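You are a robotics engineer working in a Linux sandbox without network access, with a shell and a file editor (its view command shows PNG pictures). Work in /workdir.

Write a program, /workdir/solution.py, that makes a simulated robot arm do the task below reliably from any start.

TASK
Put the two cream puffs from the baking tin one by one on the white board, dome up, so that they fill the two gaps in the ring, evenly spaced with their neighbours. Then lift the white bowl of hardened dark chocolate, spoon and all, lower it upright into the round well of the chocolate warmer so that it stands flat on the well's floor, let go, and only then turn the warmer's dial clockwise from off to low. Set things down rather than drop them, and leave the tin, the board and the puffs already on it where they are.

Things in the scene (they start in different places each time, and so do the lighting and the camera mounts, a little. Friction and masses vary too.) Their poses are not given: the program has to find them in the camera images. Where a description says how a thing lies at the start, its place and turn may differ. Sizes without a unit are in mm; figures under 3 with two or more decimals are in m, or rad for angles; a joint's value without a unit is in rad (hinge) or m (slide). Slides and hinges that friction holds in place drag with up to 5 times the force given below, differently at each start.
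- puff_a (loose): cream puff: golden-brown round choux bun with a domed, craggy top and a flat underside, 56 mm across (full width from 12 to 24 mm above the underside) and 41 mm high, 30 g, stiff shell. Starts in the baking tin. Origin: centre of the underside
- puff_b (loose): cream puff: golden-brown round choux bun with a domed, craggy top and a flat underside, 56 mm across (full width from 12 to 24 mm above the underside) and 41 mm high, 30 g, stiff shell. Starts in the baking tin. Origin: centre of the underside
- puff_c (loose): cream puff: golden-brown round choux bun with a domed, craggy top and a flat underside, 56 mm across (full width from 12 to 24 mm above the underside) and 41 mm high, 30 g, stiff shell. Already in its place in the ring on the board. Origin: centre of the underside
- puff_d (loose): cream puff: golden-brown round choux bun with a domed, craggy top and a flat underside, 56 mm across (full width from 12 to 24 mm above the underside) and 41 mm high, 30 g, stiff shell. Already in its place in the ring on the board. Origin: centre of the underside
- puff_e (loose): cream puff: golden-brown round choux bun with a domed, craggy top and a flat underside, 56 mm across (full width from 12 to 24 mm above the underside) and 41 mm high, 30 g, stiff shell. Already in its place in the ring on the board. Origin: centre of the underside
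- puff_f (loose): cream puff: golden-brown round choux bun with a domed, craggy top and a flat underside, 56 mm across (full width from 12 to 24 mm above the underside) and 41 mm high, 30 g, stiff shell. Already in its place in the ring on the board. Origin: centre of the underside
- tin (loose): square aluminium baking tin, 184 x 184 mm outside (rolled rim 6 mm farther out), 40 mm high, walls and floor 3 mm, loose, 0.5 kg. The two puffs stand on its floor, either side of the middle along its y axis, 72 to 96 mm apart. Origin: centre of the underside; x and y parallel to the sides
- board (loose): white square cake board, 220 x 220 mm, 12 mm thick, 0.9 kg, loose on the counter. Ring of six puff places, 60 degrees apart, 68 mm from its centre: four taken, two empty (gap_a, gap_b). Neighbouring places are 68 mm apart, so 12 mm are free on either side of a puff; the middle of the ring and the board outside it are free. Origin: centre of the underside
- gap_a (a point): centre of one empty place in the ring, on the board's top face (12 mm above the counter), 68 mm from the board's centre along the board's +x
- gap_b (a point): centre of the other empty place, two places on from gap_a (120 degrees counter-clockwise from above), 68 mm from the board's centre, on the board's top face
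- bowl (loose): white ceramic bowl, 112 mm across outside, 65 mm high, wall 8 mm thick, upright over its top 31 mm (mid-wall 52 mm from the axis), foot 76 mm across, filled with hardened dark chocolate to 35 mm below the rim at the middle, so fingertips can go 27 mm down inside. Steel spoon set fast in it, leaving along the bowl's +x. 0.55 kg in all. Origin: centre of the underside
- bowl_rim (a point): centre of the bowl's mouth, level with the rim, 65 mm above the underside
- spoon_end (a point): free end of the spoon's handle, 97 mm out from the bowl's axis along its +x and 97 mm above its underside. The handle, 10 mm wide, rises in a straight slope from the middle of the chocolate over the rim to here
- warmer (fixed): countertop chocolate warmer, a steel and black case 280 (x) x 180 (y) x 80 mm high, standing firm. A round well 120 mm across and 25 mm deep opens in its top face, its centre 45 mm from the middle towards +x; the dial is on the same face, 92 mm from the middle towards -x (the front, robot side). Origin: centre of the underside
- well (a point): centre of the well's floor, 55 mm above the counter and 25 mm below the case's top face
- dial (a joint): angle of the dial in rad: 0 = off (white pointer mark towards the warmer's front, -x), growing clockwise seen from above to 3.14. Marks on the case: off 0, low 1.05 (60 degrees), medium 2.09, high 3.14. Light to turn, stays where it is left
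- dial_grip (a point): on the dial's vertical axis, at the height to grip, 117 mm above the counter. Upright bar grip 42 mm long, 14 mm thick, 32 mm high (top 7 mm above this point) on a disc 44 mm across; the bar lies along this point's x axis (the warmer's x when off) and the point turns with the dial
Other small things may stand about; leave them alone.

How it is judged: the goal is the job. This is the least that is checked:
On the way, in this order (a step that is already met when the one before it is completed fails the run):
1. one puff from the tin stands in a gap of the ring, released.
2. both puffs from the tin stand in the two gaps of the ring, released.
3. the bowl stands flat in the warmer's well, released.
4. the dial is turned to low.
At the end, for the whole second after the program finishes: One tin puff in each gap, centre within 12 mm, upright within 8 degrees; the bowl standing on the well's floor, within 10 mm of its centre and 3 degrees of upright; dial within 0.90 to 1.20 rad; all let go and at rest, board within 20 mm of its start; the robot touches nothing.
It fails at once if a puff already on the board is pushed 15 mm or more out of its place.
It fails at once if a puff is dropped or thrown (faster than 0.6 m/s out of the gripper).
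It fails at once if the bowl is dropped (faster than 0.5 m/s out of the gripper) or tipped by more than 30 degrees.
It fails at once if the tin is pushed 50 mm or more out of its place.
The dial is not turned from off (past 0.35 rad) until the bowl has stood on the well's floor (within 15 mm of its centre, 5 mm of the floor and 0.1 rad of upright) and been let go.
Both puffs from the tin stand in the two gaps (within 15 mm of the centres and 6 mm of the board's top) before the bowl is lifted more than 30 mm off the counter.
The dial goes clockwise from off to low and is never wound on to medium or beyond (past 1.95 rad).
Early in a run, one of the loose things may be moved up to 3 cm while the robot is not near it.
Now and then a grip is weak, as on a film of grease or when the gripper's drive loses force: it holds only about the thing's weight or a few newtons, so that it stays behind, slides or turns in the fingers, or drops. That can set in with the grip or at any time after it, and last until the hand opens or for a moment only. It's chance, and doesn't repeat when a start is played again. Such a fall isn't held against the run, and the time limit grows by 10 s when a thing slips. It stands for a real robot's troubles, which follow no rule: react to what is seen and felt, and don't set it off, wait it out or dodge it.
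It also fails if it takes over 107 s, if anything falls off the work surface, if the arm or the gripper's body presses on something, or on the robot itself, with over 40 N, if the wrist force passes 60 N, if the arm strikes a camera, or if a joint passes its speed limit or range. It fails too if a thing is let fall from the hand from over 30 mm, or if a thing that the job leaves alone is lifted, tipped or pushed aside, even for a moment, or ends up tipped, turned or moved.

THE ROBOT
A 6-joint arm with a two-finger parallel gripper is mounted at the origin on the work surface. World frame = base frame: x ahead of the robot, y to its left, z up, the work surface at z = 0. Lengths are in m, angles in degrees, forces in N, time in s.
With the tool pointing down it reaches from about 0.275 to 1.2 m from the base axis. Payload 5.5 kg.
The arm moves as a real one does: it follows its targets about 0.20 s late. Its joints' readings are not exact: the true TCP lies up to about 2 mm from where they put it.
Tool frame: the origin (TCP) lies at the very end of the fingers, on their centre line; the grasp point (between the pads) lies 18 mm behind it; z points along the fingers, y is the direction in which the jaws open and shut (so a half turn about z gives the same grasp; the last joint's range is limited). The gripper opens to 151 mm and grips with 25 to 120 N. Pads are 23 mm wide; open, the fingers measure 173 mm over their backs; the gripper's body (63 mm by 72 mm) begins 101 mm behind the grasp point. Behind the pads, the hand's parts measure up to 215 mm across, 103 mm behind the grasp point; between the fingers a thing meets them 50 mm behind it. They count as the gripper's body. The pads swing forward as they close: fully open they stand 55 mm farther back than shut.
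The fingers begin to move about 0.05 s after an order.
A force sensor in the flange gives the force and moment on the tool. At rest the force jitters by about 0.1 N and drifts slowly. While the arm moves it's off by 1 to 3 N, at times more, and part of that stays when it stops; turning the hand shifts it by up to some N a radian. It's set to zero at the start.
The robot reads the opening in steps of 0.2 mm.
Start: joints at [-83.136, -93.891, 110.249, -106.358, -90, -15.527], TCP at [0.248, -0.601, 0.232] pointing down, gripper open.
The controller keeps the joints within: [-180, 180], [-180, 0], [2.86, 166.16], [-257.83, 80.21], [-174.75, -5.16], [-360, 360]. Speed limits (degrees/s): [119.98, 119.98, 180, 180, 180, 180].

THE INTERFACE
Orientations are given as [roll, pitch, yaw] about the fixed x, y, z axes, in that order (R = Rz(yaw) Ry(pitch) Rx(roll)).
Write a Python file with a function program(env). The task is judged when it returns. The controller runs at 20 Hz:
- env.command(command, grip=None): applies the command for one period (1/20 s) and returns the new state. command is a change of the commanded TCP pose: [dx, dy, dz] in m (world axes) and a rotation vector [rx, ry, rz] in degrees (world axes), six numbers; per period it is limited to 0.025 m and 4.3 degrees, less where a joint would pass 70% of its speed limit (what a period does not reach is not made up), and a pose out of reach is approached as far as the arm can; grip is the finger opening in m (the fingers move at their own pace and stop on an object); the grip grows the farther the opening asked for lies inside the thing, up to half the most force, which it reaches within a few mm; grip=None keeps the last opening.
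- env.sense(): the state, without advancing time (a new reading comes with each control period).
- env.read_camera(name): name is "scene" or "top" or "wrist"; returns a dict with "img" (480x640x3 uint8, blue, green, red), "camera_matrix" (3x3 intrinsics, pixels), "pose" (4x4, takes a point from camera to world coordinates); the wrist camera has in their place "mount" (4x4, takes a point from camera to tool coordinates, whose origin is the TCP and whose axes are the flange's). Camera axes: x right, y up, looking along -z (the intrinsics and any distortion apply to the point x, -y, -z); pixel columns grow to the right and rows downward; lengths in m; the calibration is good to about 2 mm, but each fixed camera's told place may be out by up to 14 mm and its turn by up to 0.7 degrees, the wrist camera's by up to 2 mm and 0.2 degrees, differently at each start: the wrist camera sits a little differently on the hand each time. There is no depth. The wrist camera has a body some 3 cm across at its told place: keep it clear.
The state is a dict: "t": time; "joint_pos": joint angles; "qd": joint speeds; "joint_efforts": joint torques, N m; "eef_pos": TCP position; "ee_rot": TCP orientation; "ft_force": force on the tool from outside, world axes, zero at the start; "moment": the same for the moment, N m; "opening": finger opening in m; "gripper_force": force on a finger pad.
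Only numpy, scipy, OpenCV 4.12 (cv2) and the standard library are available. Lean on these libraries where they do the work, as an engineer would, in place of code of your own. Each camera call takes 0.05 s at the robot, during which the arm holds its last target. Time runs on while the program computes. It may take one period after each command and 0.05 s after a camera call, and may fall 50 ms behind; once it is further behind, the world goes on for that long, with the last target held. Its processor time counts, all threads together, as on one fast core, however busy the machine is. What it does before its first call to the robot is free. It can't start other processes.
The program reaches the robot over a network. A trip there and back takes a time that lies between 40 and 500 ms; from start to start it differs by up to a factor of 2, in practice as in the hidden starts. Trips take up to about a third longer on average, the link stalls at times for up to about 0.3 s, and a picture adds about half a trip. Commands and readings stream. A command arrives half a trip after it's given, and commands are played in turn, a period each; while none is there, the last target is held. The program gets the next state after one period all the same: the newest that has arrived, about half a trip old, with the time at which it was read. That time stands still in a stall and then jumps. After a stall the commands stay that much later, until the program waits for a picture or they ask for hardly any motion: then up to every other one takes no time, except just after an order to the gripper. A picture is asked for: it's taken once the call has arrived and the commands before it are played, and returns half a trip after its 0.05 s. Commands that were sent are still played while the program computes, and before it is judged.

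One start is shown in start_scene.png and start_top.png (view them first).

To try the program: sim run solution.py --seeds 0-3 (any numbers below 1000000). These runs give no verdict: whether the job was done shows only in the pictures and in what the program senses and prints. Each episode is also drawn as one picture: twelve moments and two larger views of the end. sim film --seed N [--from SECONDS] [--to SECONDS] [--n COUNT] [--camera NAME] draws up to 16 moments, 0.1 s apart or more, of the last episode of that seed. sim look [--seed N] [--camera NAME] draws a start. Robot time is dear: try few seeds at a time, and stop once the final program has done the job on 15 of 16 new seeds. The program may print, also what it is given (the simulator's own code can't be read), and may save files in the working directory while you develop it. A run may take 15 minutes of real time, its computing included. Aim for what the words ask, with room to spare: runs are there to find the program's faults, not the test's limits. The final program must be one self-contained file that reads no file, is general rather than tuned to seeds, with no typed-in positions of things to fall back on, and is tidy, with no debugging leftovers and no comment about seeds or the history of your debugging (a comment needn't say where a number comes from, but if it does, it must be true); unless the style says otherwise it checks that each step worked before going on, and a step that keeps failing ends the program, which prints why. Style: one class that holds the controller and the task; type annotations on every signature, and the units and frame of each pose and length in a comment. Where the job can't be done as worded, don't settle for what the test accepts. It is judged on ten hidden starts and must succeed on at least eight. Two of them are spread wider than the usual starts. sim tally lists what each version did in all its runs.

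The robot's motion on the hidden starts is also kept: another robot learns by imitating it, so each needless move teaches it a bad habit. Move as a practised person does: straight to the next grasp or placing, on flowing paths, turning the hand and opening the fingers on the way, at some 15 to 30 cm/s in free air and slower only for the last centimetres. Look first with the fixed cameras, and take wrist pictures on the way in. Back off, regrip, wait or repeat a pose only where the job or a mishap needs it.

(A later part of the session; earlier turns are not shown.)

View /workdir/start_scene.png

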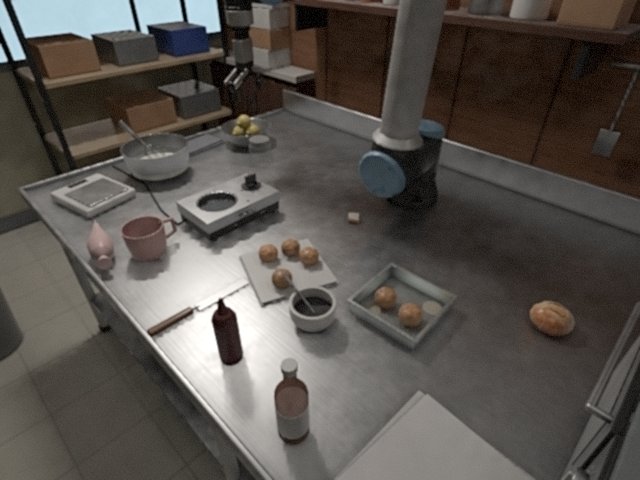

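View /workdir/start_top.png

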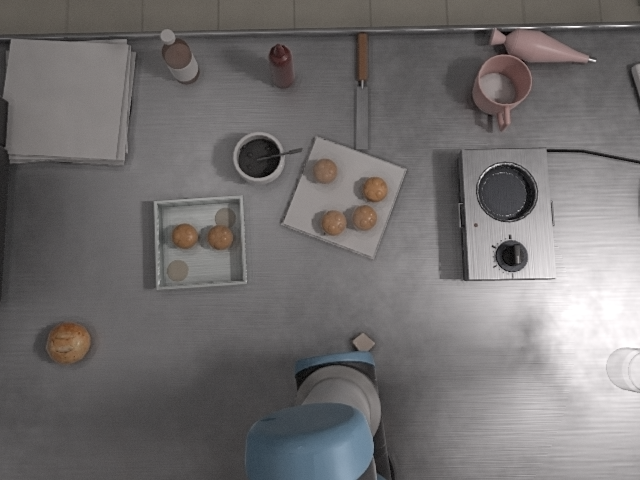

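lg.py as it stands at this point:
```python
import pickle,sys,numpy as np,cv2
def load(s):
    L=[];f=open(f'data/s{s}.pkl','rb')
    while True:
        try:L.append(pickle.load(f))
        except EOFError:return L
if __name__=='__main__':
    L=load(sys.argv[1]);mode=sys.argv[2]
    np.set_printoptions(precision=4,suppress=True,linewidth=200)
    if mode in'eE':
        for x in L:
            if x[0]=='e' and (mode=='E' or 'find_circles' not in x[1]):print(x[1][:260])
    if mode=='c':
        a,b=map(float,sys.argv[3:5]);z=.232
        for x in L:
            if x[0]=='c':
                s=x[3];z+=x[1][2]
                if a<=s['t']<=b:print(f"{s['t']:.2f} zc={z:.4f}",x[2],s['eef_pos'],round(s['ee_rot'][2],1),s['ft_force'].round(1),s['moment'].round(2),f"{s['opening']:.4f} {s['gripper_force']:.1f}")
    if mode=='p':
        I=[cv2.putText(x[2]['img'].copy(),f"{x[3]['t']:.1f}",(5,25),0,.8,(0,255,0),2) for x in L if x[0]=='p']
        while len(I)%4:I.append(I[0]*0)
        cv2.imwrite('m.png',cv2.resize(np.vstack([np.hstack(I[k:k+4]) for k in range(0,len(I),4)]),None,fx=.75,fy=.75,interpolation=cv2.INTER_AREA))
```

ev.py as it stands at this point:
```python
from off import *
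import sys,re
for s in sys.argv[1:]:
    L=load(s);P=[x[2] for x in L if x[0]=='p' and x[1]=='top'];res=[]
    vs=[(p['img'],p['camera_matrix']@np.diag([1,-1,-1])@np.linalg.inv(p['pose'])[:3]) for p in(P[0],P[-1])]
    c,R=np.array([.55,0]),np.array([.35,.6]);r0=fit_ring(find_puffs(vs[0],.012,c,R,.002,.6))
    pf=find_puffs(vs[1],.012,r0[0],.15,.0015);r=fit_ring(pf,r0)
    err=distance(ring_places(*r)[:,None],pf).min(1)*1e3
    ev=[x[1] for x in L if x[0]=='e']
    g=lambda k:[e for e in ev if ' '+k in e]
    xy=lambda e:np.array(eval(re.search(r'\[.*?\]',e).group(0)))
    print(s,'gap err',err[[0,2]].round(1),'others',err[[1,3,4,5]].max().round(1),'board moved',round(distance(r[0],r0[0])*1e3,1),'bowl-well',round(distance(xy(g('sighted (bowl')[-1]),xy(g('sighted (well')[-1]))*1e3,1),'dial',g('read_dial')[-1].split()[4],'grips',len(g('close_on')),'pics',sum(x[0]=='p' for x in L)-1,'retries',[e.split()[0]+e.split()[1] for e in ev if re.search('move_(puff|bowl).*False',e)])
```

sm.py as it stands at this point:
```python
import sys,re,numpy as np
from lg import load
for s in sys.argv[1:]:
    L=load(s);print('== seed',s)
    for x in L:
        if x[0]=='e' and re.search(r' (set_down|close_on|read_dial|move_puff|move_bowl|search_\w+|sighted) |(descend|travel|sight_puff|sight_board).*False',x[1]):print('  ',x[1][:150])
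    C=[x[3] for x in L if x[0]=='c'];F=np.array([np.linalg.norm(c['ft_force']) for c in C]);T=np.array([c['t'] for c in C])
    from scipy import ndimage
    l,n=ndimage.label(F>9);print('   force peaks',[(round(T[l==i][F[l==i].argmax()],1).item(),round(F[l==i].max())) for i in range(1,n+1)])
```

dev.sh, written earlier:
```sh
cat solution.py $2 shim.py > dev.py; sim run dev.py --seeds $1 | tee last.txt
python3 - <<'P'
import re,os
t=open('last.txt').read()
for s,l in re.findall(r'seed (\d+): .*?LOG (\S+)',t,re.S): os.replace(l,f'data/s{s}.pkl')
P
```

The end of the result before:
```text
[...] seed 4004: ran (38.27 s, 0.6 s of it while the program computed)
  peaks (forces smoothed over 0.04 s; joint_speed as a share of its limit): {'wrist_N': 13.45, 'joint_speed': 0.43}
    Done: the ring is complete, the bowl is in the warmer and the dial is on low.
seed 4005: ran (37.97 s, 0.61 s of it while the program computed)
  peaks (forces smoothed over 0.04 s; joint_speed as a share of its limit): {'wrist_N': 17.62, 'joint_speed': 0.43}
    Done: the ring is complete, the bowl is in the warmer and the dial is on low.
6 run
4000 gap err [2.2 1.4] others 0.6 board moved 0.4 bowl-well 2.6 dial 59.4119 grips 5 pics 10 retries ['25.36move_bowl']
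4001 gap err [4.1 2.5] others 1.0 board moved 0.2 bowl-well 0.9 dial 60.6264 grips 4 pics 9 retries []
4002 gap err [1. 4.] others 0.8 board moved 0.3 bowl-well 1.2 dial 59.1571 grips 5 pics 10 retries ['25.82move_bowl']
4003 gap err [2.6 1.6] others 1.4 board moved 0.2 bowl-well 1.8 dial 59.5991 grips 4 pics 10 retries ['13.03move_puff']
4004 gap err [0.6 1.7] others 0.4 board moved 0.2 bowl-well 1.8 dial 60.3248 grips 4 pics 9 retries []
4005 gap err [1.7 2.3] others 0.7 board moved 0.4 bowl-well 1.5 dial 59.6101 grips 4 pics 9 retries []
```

```bash
cd /workdir; python3 lg.py 4000 c 23.9 25.4 | awk 'NR%2' | cut -c1-125; echo; python3 lg.py 4002 c 24.2 25.9 | awk 'NR%2'| cut -c1-125; echo; python3 lg.py 4003 e | sed -n '/^[6-9]\./p;/^1[0-5]\./p' | cut -c1-170; python3 lg.py 4003 p
```

View /workdir/m.png

```text
23.95 zc=0.0159 None [0.6219 0.1839 0.0176] -13.6 [0.2 0.5 0.1] [ 0.01 -0.01  0.  ] 0.1341 0.0
24.06 zc=0.0159 None [0.622  0.1839 0.0165] -13.6 [ 0.7  0.3 -0.2] [ 0.02 -0.03 -0.01] 0.1187 0.0
24.15 zc=0.0159 None [0.6224 0.1839 0.0165] -13.6 [-2.6  0.8 11.3] [-0.02  1.33 -0.  ] 0.1095 31.9
24.26 zc=0.0198 None [0.6225 0.1839 0.0165] -13.6 [-3.1  0.3 10.5] [-0.15  1.5  -0.02] 0.1095 32.5
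24.36 zc=0.0315 None [0.6225 0.1839 0.0163] -13.6 [0.8 0.2 2.8] [ 0.1  -0.13  0.02] 0.1095 33.2
24.44 zc=0.0510 None [0.6224 0.1839 0.0161] -13.6 [1.3 0.2 0.7] [ 0.16 -0.36 -0.  ] 0.1099 13.3
24.53 zc=0.0781 None [0.6223 0.1839 0.0161] -13.6 [1.1 0.4 0.8] [ 0.21 -0.26  0.  ] 0.1099 11.4
24.65 zc=0.1030 None [0.6221 0.1839 0.0164] -13.6 [ 0.8  0.9 -1.9] [ 0.39 -0.18 -0.01] 0.1099 11.3
24.73 zc=0.1186 None [0.6219 0.1839 0.019 ] -13.6 [ 0.7  0.8 -1.8] [ 0.41 -0.12 -0.01] 0.1099 10.5
24.73 zc=0.1260 None [0.6219 0.1839 0.019 ] -13.6 [ 0.7  0.8 -1.8] [ 0.41 -0.12 -0.01] 0.1099 10.5
24.92 zc=0.1265 None [0.6219 0.1839 0.0393] -13.6 [ 0.2  1.2 -3.1] [ 0.27 -0.1  -0.  ] 0.1097 8.7
25.02 zc=0.1265 None [0.6222 0.1834 0.0602] -13.6 [-0.6  2.  -0.5] [ 0.12 -0.04 -0.01] 0.1090 0.0
25.14 zc=0.1265 None [0.6222 0.1793 0.0884] -14.0 [1.1 2.8 1.5] [ 0.24 -0.06  0.  ] 0.1090 0.0
25.26 zc=0.1265 None [0.6203 0.1675 0.1085] -14.9 [0.5 2.5 0.3] [ 0.28 -0.07 -0.01] 0.1090 0.0
25.33 zc=0.1265 0.134 [0.6183 0.1544 0.1171] -15.9 [0.4 1.8 2.1] [ 0.26 -0.06 -0.01] 0.1090 0.0
25.36 zc=0.1265 None [0.6174 0.1491 0.1191] -16.3 [0.2 1.6 2.3] [ 0.2  -0.04 -0.  ] 0.1090 0.0

24.23 zc=0.0159 None [0.6059 0.2023 0.0178] -169.6 [-2.5 -6.  -0.1] [-0.32  0.15  0.08] 0.1341 0.0
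24.32 zc=0.0159 None [0.606  0.2023 0.0167] -169.6 [-2.8 -5.9  0.5] [-0.32  0.15  0.09] 0.1341 0.0
24.42 zc=0.0159 None [0.6061 0.2023 0.0162] -169.6 [-2.2 -5.8 -0.1] [-0.33  0.12  0.09] 0.1240 0.0
24.47 zc=0.0159 None [0.6061 0.2023 0.0161] -169.6 [-2.2 -5.8  0.1] [-0.32  0.11  0.08] 0.1159 0.0
24.55 zc=0.0159 None [0.6065 0.2023 0.0164] -169.6 [-5.  -6.7  7.6] [-0.36  1.13  0.11] 0.1095 32.1
24.73 zc=0.0198 None [0.6065 0.2023 0.0163] -169.6 [-2.4 -5.7  3.8] [-0.27  0.08  0.04] 0.1095 33.2
24.81 zc=0.0314 None [0.6064 0.2023 0.0162] -169.6 [-2.2 -5.5  3.7] [-0.28  0.06  0.02] 0.1095 33.2
24.91 zc=0.0508 None [0.6063 0.2023 0.0161] -169.6 [-1.5 -5.7  1.7] [-0.27 -0.15  0.04] 0.1097 15.1
25.00 zc=0.0778 None [0.6063 0.2023 0.0161] -169.6 [-1.6 -5.6  1.6] [-0.29 -0.17  0.05] 0.1097 14.9
25.11 zc=0.1027 None [0.606  0.2023 0.0167] -169.6 [-2.3 -5.7 -1.5] [-0.42  0.06  0.08] 0.1097 14.6
25.15 zc=0.1183 None [0.6059 0.2023 0.0178] -169.6 [-2.5 -6.1 -1.3] [-0.48  0.1   0.08] 0.1097 14.1
25.32 zc=0.1258 None [0.6057 0.2023 0.0337] -169.6 [-2.8 -5.4 -2.9] [-0.39  0.13  0.08] 0.1097 8.9
25.43 zc=0.1264 None [0.606  0.2022 0.0524] -169.6 [-2.6 -5.2 -1.2] [-0.29  0.13  0.07] 0.1090 0.0
25.52 zc=0.1264 None [0.6063 0.2008 0.0758] -169.2 [-2.3 -5.4 -0.1] [-0.2   0.08  0.07] 0.1090 0.0
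25.62 zc=0.1264 None [0.6057 0.1962 0.0957] -168.1 [-3.  -4.4  1.9] [-0.12  0.07  0.06] 0.1090 0.0
25.69 zc=0.1264 0.134 [0.6043 0.1891 0.1085] -166.3 [-2.8 -3.2  1.5] [-0.12  0.07  0.07] 0.1090 0.0
25.82 zc=0.1264 None [0.6003 0.1702 0.1208] -161.7 [-2.5 -4.4  1.7] [-0.19  0.08  0.07] 0.1090 0.0
25.83 zc=0.1263 None [0.5997 0.1672 0.1217] -161.0 [-2.5 -4.7  1.9] [-0.21  0.09  0.07] 0.1090 0.0

6.09 close_on (0.0560,0.0014,0.0030) -> True open=0.0552 gf=17.7
6.09 choose_yaw ([0.5816, -0.114],0.0210,(0.0560,0.0670),img) -> -88.6089 open=0.0552 gf=17.7
7.79 travel ((0.5815,-0.1113,0.1200,-88.6089)) -> True open=0.0561 gf=4.2
8.72 find_puffs  -> [[0.578, -0.1114]] open=0.0561 gf=4.2
8.72 find_puffs  -> [[0.5506, -0.1767], [0.4818, -0.1798], [0.4453, -0.1223]] open=0.0561 gf=4.2
8.72 sighted (board,[0.5134, -0.1193]) -> None open=0.0561 gf=4.2
8.72 sight_board ([[0.5506, -0.1767], [0.4818, -0.1798], [0.4453, -0.1223]]) -> True open=0.0561 gf=4.2
8.72 choose_yaw ([0.5813, -0.1162],0.0210,(0.0560,0.0670),img) -> -88.6089 open=0.0561 gf=4.2
12.91 set_down ([0.5813, -0.1135, 0.0172, -88.6089],0.0872,0.0040,0.0040) -> None open=0.0552 gf=4.6
13.03 place_puff (0) -> False open=0.0552 gf=4.6
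13.03 move_puff () -> False open=0.0552 gf=4.6
13.03 choose_yaw ([0.5813, -0.1136],0.0210,(0.0560,0.0740),img,92.6081,0.8000) -> -85.6089 open=0.0552 gf=4.6
13.87 travel ((0.5813,-0.1136,0.1200,-85.6089),0.0740) -> True open=0.0669 gf=0.0
14.66 sight_bowl ((img,img),0.0000,0.0450,0.3500) -> False open=0.0741 gf=0.0
14.66 find_puffs  -> [[0.5814, -0.1137], [0.5501, -0.1759], [0.4811, -0.1793], [0.4445, -0.1214], [0.5446, -0.0569]] open=0.0741 gf=0.0
14.66 find_puffs  -> [[0.5502, -0.1757], [0.5814, -0.1137], [0.4813, -0.1794], [0.444, -0.1214], [0.5443, -0.057]] open=0.0741 gf=0.0
14.66 sighted (board,[0.5127, -0.1182]) -> None open=0.0741 gf=0.0
14.66 sight_board ([[0.5502, -0.1757], [0.5814, -0.1137], [0.4813, -0.1794], [0.444, -0.1214], [0.5443, -0.057]]) -> True open=0.0741 gf=0.0
14.66 sight_puff ((img,img)) -> True open=0.0741 gf=0.0
14.66 find_puffs  -> [[0.5814, -0.1137]] open=0.0741 gf=0.0
14.66 move_puff () -> True open=0.0741 gf=0.0
14.66 choose_yaw ([0.4816, 0.2181],0.0120,(0.0560,0.0740),img,212.7902,0.8000) -> -88.6089 open=0.0741 gf=0.0
```

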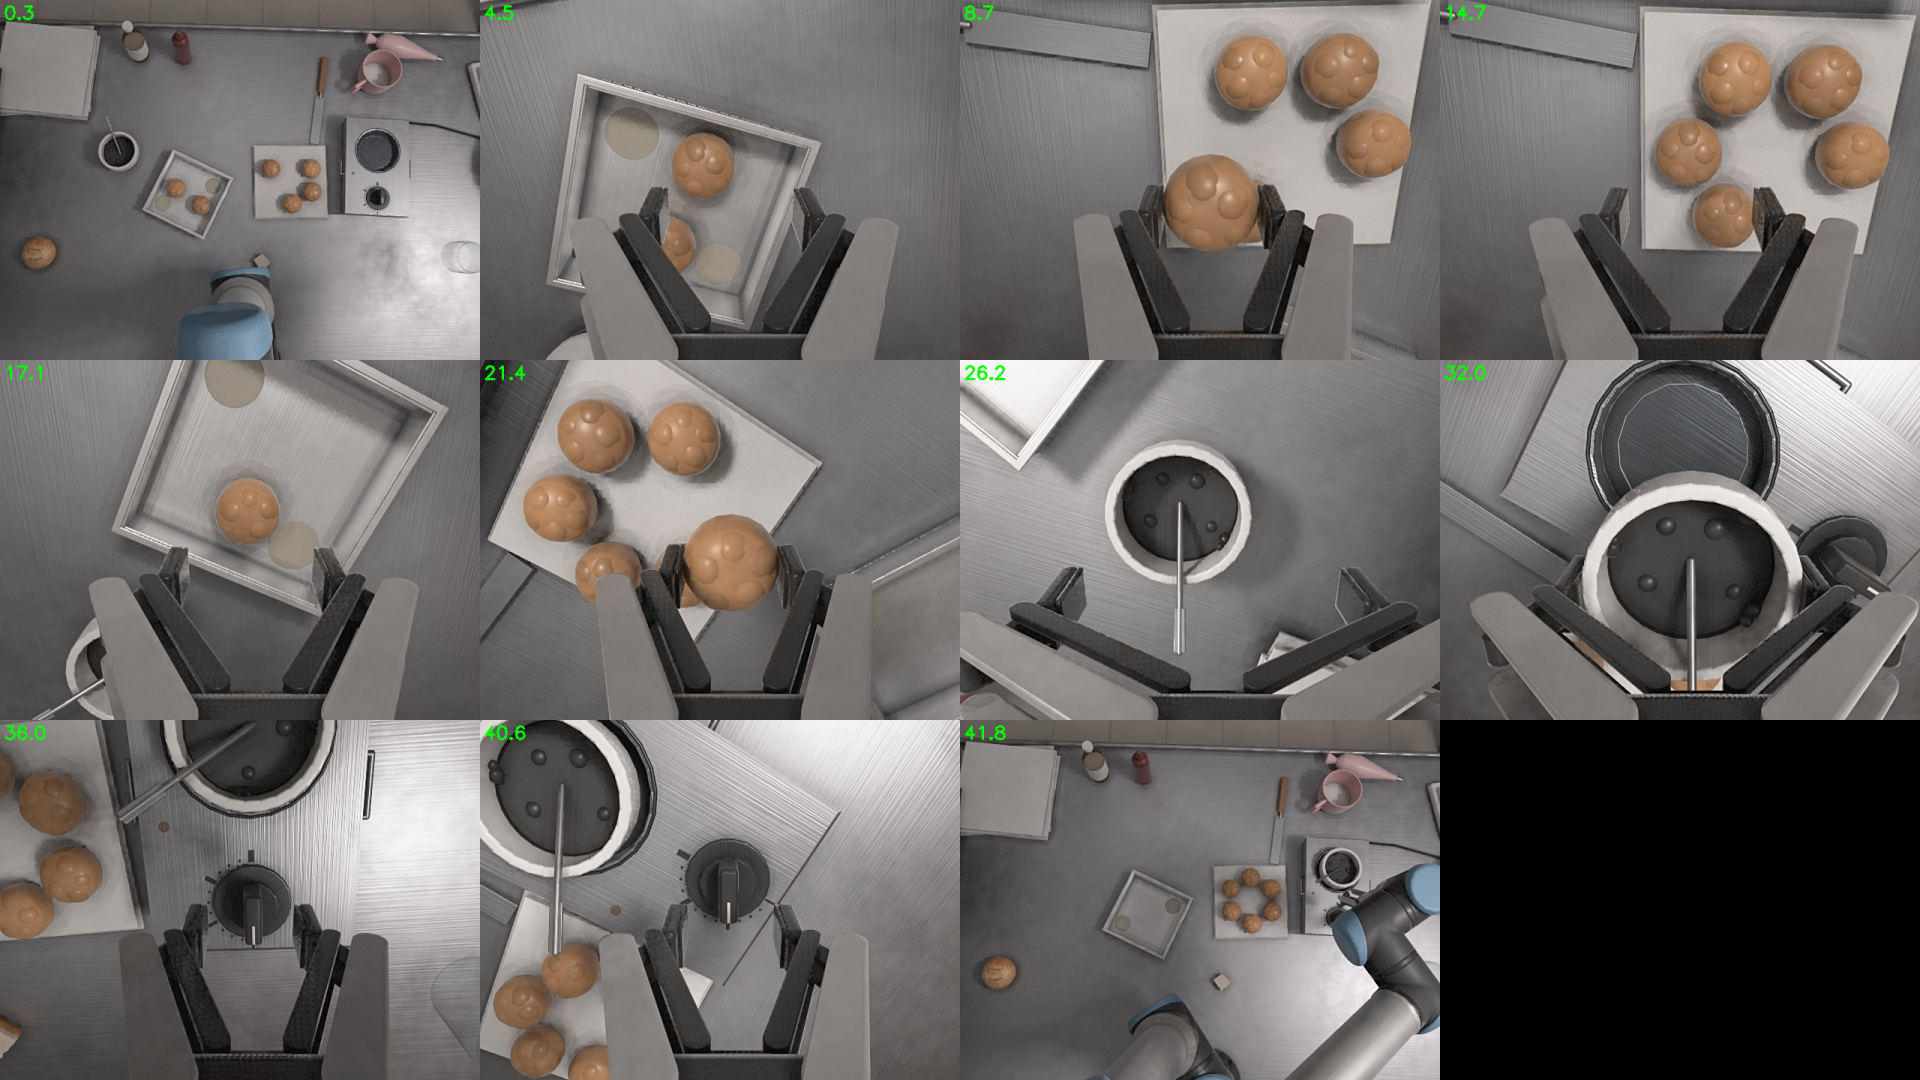

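```bash
cd /workdir; bash dev.sh 4006-4011 | grep -v -e LOG -e printed -e drawn; python3 ev.py $(seq 4006 4011); python3 sm.py $(seq 4000 4011) | grep -e 'set_down.*0.0070' | cut -c1-100
```

```text
seed 4006: ran (41.08 s, 0.62 s of it while the program computed)
  peaks (forces smoothed over 0.04 s; joint_speed as a share of its limit): {'wrist_N': 22.0, 'joint_speed': 0.44}
    Done: the ring is complete, the bowl is in the warmer and the dial is on low.
seed 4007: ran (38.98 s, 0.58 s of it while the program computed)
  peaks (forces smoothed over 0.04 s; joint_speed as a share of its limit): {'wrist_N': 18.63, 'joint_speed': 0.43}
    Done: the ring is complete, the bowl is in the warmer and the dial is on low.
seed 4008: ran (37.74 s, 0.51 s of it while the program computed)
  peaks (forces smoothed over 0.04 s; joint_speed as a share of its limit): {'wrist_N': 20.73, 'joint_speed': 0.43}
    Done: the ring is complete, the bowl is in the warmer and the dial is on low.
seed 4009: ran (41.66 s, 0.48 s of it while the program computed)
  peaks (forces smoothed over 0.04 s; joint_speed as a share of its limit): {'wrist_N': 16.24, 'joint_speed': 0.43}
    Done: the ring is complete, the bowl is in the warmer and the dial is on low.
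seed 4010: ran (38.82 s, 0.4 s of it while the program computed)
  peaks (forces smoothed over 0.04 s; joint_speed as a share of its limit): {'wrist_N': 13.79, 'joint_speed': 0.43}
    Done: the ring is complete, the bowl is in the warmer and the dial is on low.
seed 4011: ran (37.33 s, 0.44 s of it while the program computed)
  peaks (forces smoothed over 0.04 s; joint_speed as a share of its limit): {'wrist_N': 13.74, 'joint_speed': 0.44}
    Done: the ring is complete, the bowl is in the warmer and the dial is on low.
6 run
4006 gap err [1.3 0.9] others 0.7 board moved 0.3 bowl-well 2.8 dial 59.9185 grips 4 pics 9 retries []
4007 gap err [1.3 1.4] others 1.2 board moved 0.3 bowl-well 1.9 dial 60.7435 grips 4 pics 9 retries []
4008 gap err [2.6 1.3] others 0.7 board moved 0.1 bowl-well 2.6 dial 59.9834 grips 4 pics 9 retries []
4009 gap err [1.2 2.5] others 1.5 board moved 0.5 bowl-well 3.1 dial 59.4111 grips 4 pics 9 retries []
4010 gap err [1.1 4.1] others 1.1 board moved 0.3 bowl-well 1.2 dial 57.9640 grips 4 pics 9 retries []
4011 gap err [1.1 3.5] others 1.4 board moved 0.1 bowl-well 1.1 dial 59.4834 grips 4 pics 10 retries []
   33.52 set_down ([0.5828, -0.3258, 0.0714, -49.9803],0.1184,0.0070,0.0060) -> 0.0717 open=0.1097 g
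   30.92 set_down ([0.5714, -0.3443, 0.0711, -58.939],0.1181,0.0070,0.0060) -> 0.0719 open=0.1097 gf
   34.38 set_down ([0.537, -0.2874, 0.0712, -61.3516],0.1182,0.0070,0.0060) -> 0.0717 open=0.1095 gf
   33.51 set_down ([0.5991, -0.3576, 0.0715, -58.667],0.1185,0.0070,0.0060) -> 0.0722 open=0.1095 gf
   28.27 set_down ([0.6053, -0.3361, 0.0712, -56.8919],0.1182,0.0070,0.0060) -> 0.0717 open=0.1095 g
   28.66 set_down ([0.5951, -0.3217, 0.0712, -57.9212],0.1182,0.0070,0.0060) -> 0.0718 open=0.1097 g
   31.76 set_down ([0.5846, -0.3326, 0.0721, -45.876],0.1191,0.0070,0.0060) -> 0.0723 open=0.1116 gf
   29.16 set_down ([0.5893, -0.3345, 0.0717, -51.1656],0.1187,0.0070,0.0060) -> 0.0722 open=0.1099 g
   28.59 set_down ([0.5977, -0.321, 0.0722, -52.5252],0.1192,0.0070,0.0060) -> 0.0724 open=0.1113 gf
   31.65 set_down ([0.6077, -0.3566, 0.0715, -50.8474],0.1185,0.0070,0.0060) -> 0.0718 open=0.1095 g
   29.49 set_down ([0.5976, -0.3608, 0.0711, -53.3377],0.1181,0.0070,0.0060) -> 0.0717 open=0.1095 g
   27.98 set_down ([0.5784, -0.332, 0.0714, -51.0979],0.1184,0.0070,0.0060) -> 0.0717 open=0.1097 gf
```

```bash
cd /workdir; md5sum solution.py; sim run solution.py --seeds 4012-4015 | tee last2.txt; python3 -c "
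import cv2,numpy as np,re
I=[cv2.imread(p)[675:] for p in re.findall(r'picture: (\S+)',open('last2.txt').read())]
cv2.imwrite('m.png',cv2.resize(np.vstack([np.hstack(I[:2]),np.hstack(I[2:])]),None,fx=.82,fy=.82,interpolation=cv2.INTER_AREA))"; sim tally | tail -25; python3 - <<'E'
import ast
t=ast.parse(open('/workdir/solution.py').read())
print([f.name for f in ast.walk(t) if isinstance(f,ast.FunctionDef) and (f.returns is None or any(a.annotation is None and a.arg!='self' for a in f.args.args))], sum(isinstance(c,ast.ClassDef) for c in ast.walk(t)))
E
```

View /workdir/m.png

```text
6bc5ec5799979c6035ba49da46acf410  solution.py
seed 4012: ran (38.25 s, 0.54 s of it while the program computed)
  peaks (forces smoothed over 0.04 s; joint_speed as a share of its limit): {'wrist_N': 19.13, 'joint_speed': 0.42}
  printed:
    Done: the ring is complete, the bowl is in the warmer and the dial is on low.
seed 4013: ran (37.8 s, 0.58 s of it while the program computed)
  peaks (forces smoothed over 0.04 s; joint_speed as a share of its limit): {'wrist_N': 14.33, 'joint_speed': 0.43}
  printed:
    Done: the ring is complete, the bowl is in the warmer and the dial is on low.
seed 4014: ran (37.86 s, 0.54 s of it while the program computed)
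  peaks (forces smoothed over 0.04 s; joint_speed as a share of its limit): {'wrist_N': 13.81, 'joint_speed': 0.45}
  printed:
    Done: the ring is complete, the bowl is in the warmer and the dial is on low.
seed 4015: ran (38.69 s, 0.47 s of it while the program computed)
  peaks (forces smoothed over 0.04 s; joint_speed as a share of its limit): {'wrist_N': 15.61, 'joint_speed': 0.43}
  printed:
    Done: the ring is complete, the bowl is in the warmer and the dial is on low.
seed 4012 drawn, picture: /workdir/pics/film_54_4012.png
seed 4013 drawn, picture: /workdir/pics/film_54_4013.png
seed 4014 drawn, picture: /workdir/pics/film_54_4014.png
seed 4015 drawn, picture: /workdir/pics/film_54_4015.png
4 run
versions 1-1: 2 runs
version 2, probe1.py: 1 runs, on seeds 21; peak wrist force 61 N, highest fall 0 mm, largest shift of a thing to be left alone 0 mm
version 3, probe1.py: 1 runs, on seeds 21; peak wrist force 2 N, highest fall 0 mm, largest shift of a thing to be left alone 0 mm
version 4, dev.py: 1 runs, on seeds 21; peak wrist force 40 N, highest fall 7 mm, largest shift of a thing to be left alone 0 mm
version 5, dev.py: 4 runs, on seeds 14-17; peak wrist force 29 N, highest fall 0 mm, largest shift of a thing to be left alone 0 mm
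version 6, dev.py: 8 runs, on seeds 100-107; peak wrist force 22 N, highest fall 0 mm, largest shift of a thing to be left alone 0 mm
version 7, dev.py: 2 runs, on seeds 200-201; peak wrist force 24 N, highest fall 76 mm, largest shift of a thing to be left alone 17 mm
version 8, dev.py: 2 runs, on seeds 202-203; peak wrist force 28 N, highest fall 59 mm, largest shift of a thing to be left alone 106 mm
version 9, dev.py: 2 runs, on seeds 204-205; peak wrist force 42 N, highest fall 19 mm, largest shift of a thing to be left alone 0 mm
version 10, dev.py: 2 runs, on seeds 112,125; peak wrist force 16 N, highest fall 0 mm, largest shift of a thing to be left alone 0 mm
version 11, dev.py: 12 runs, on seeds 3000-3011; peak wrist force 40 N, highest fall 0 mm, largest shift of a thing to be left alone 0 mm
version 12, dev.py: 13 runs, on seeds 3011,4000-4011; peak wrist force 22 N, highest fall 0 mm, largest shift of a thing to be left alone 0 mm
version 13, solution.py as it stands: 4 runs, on seeds 4012-4015; peak wrist force 19 N, highest fall 0 mm, largest shift of a thing to be left alone 0 mm
[] 1
```

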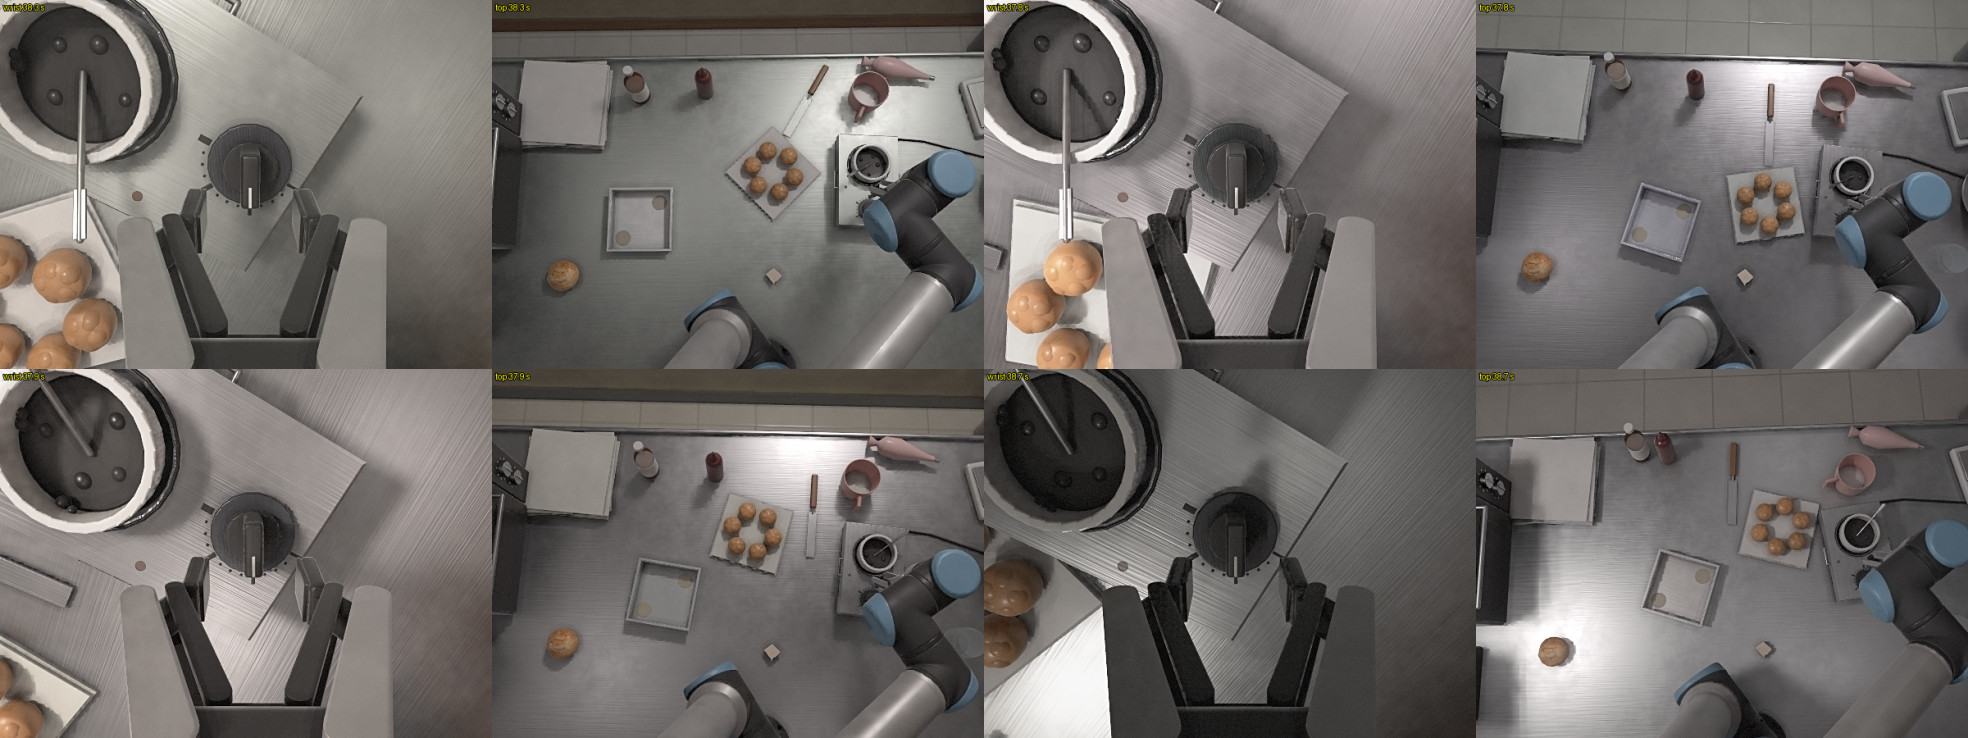

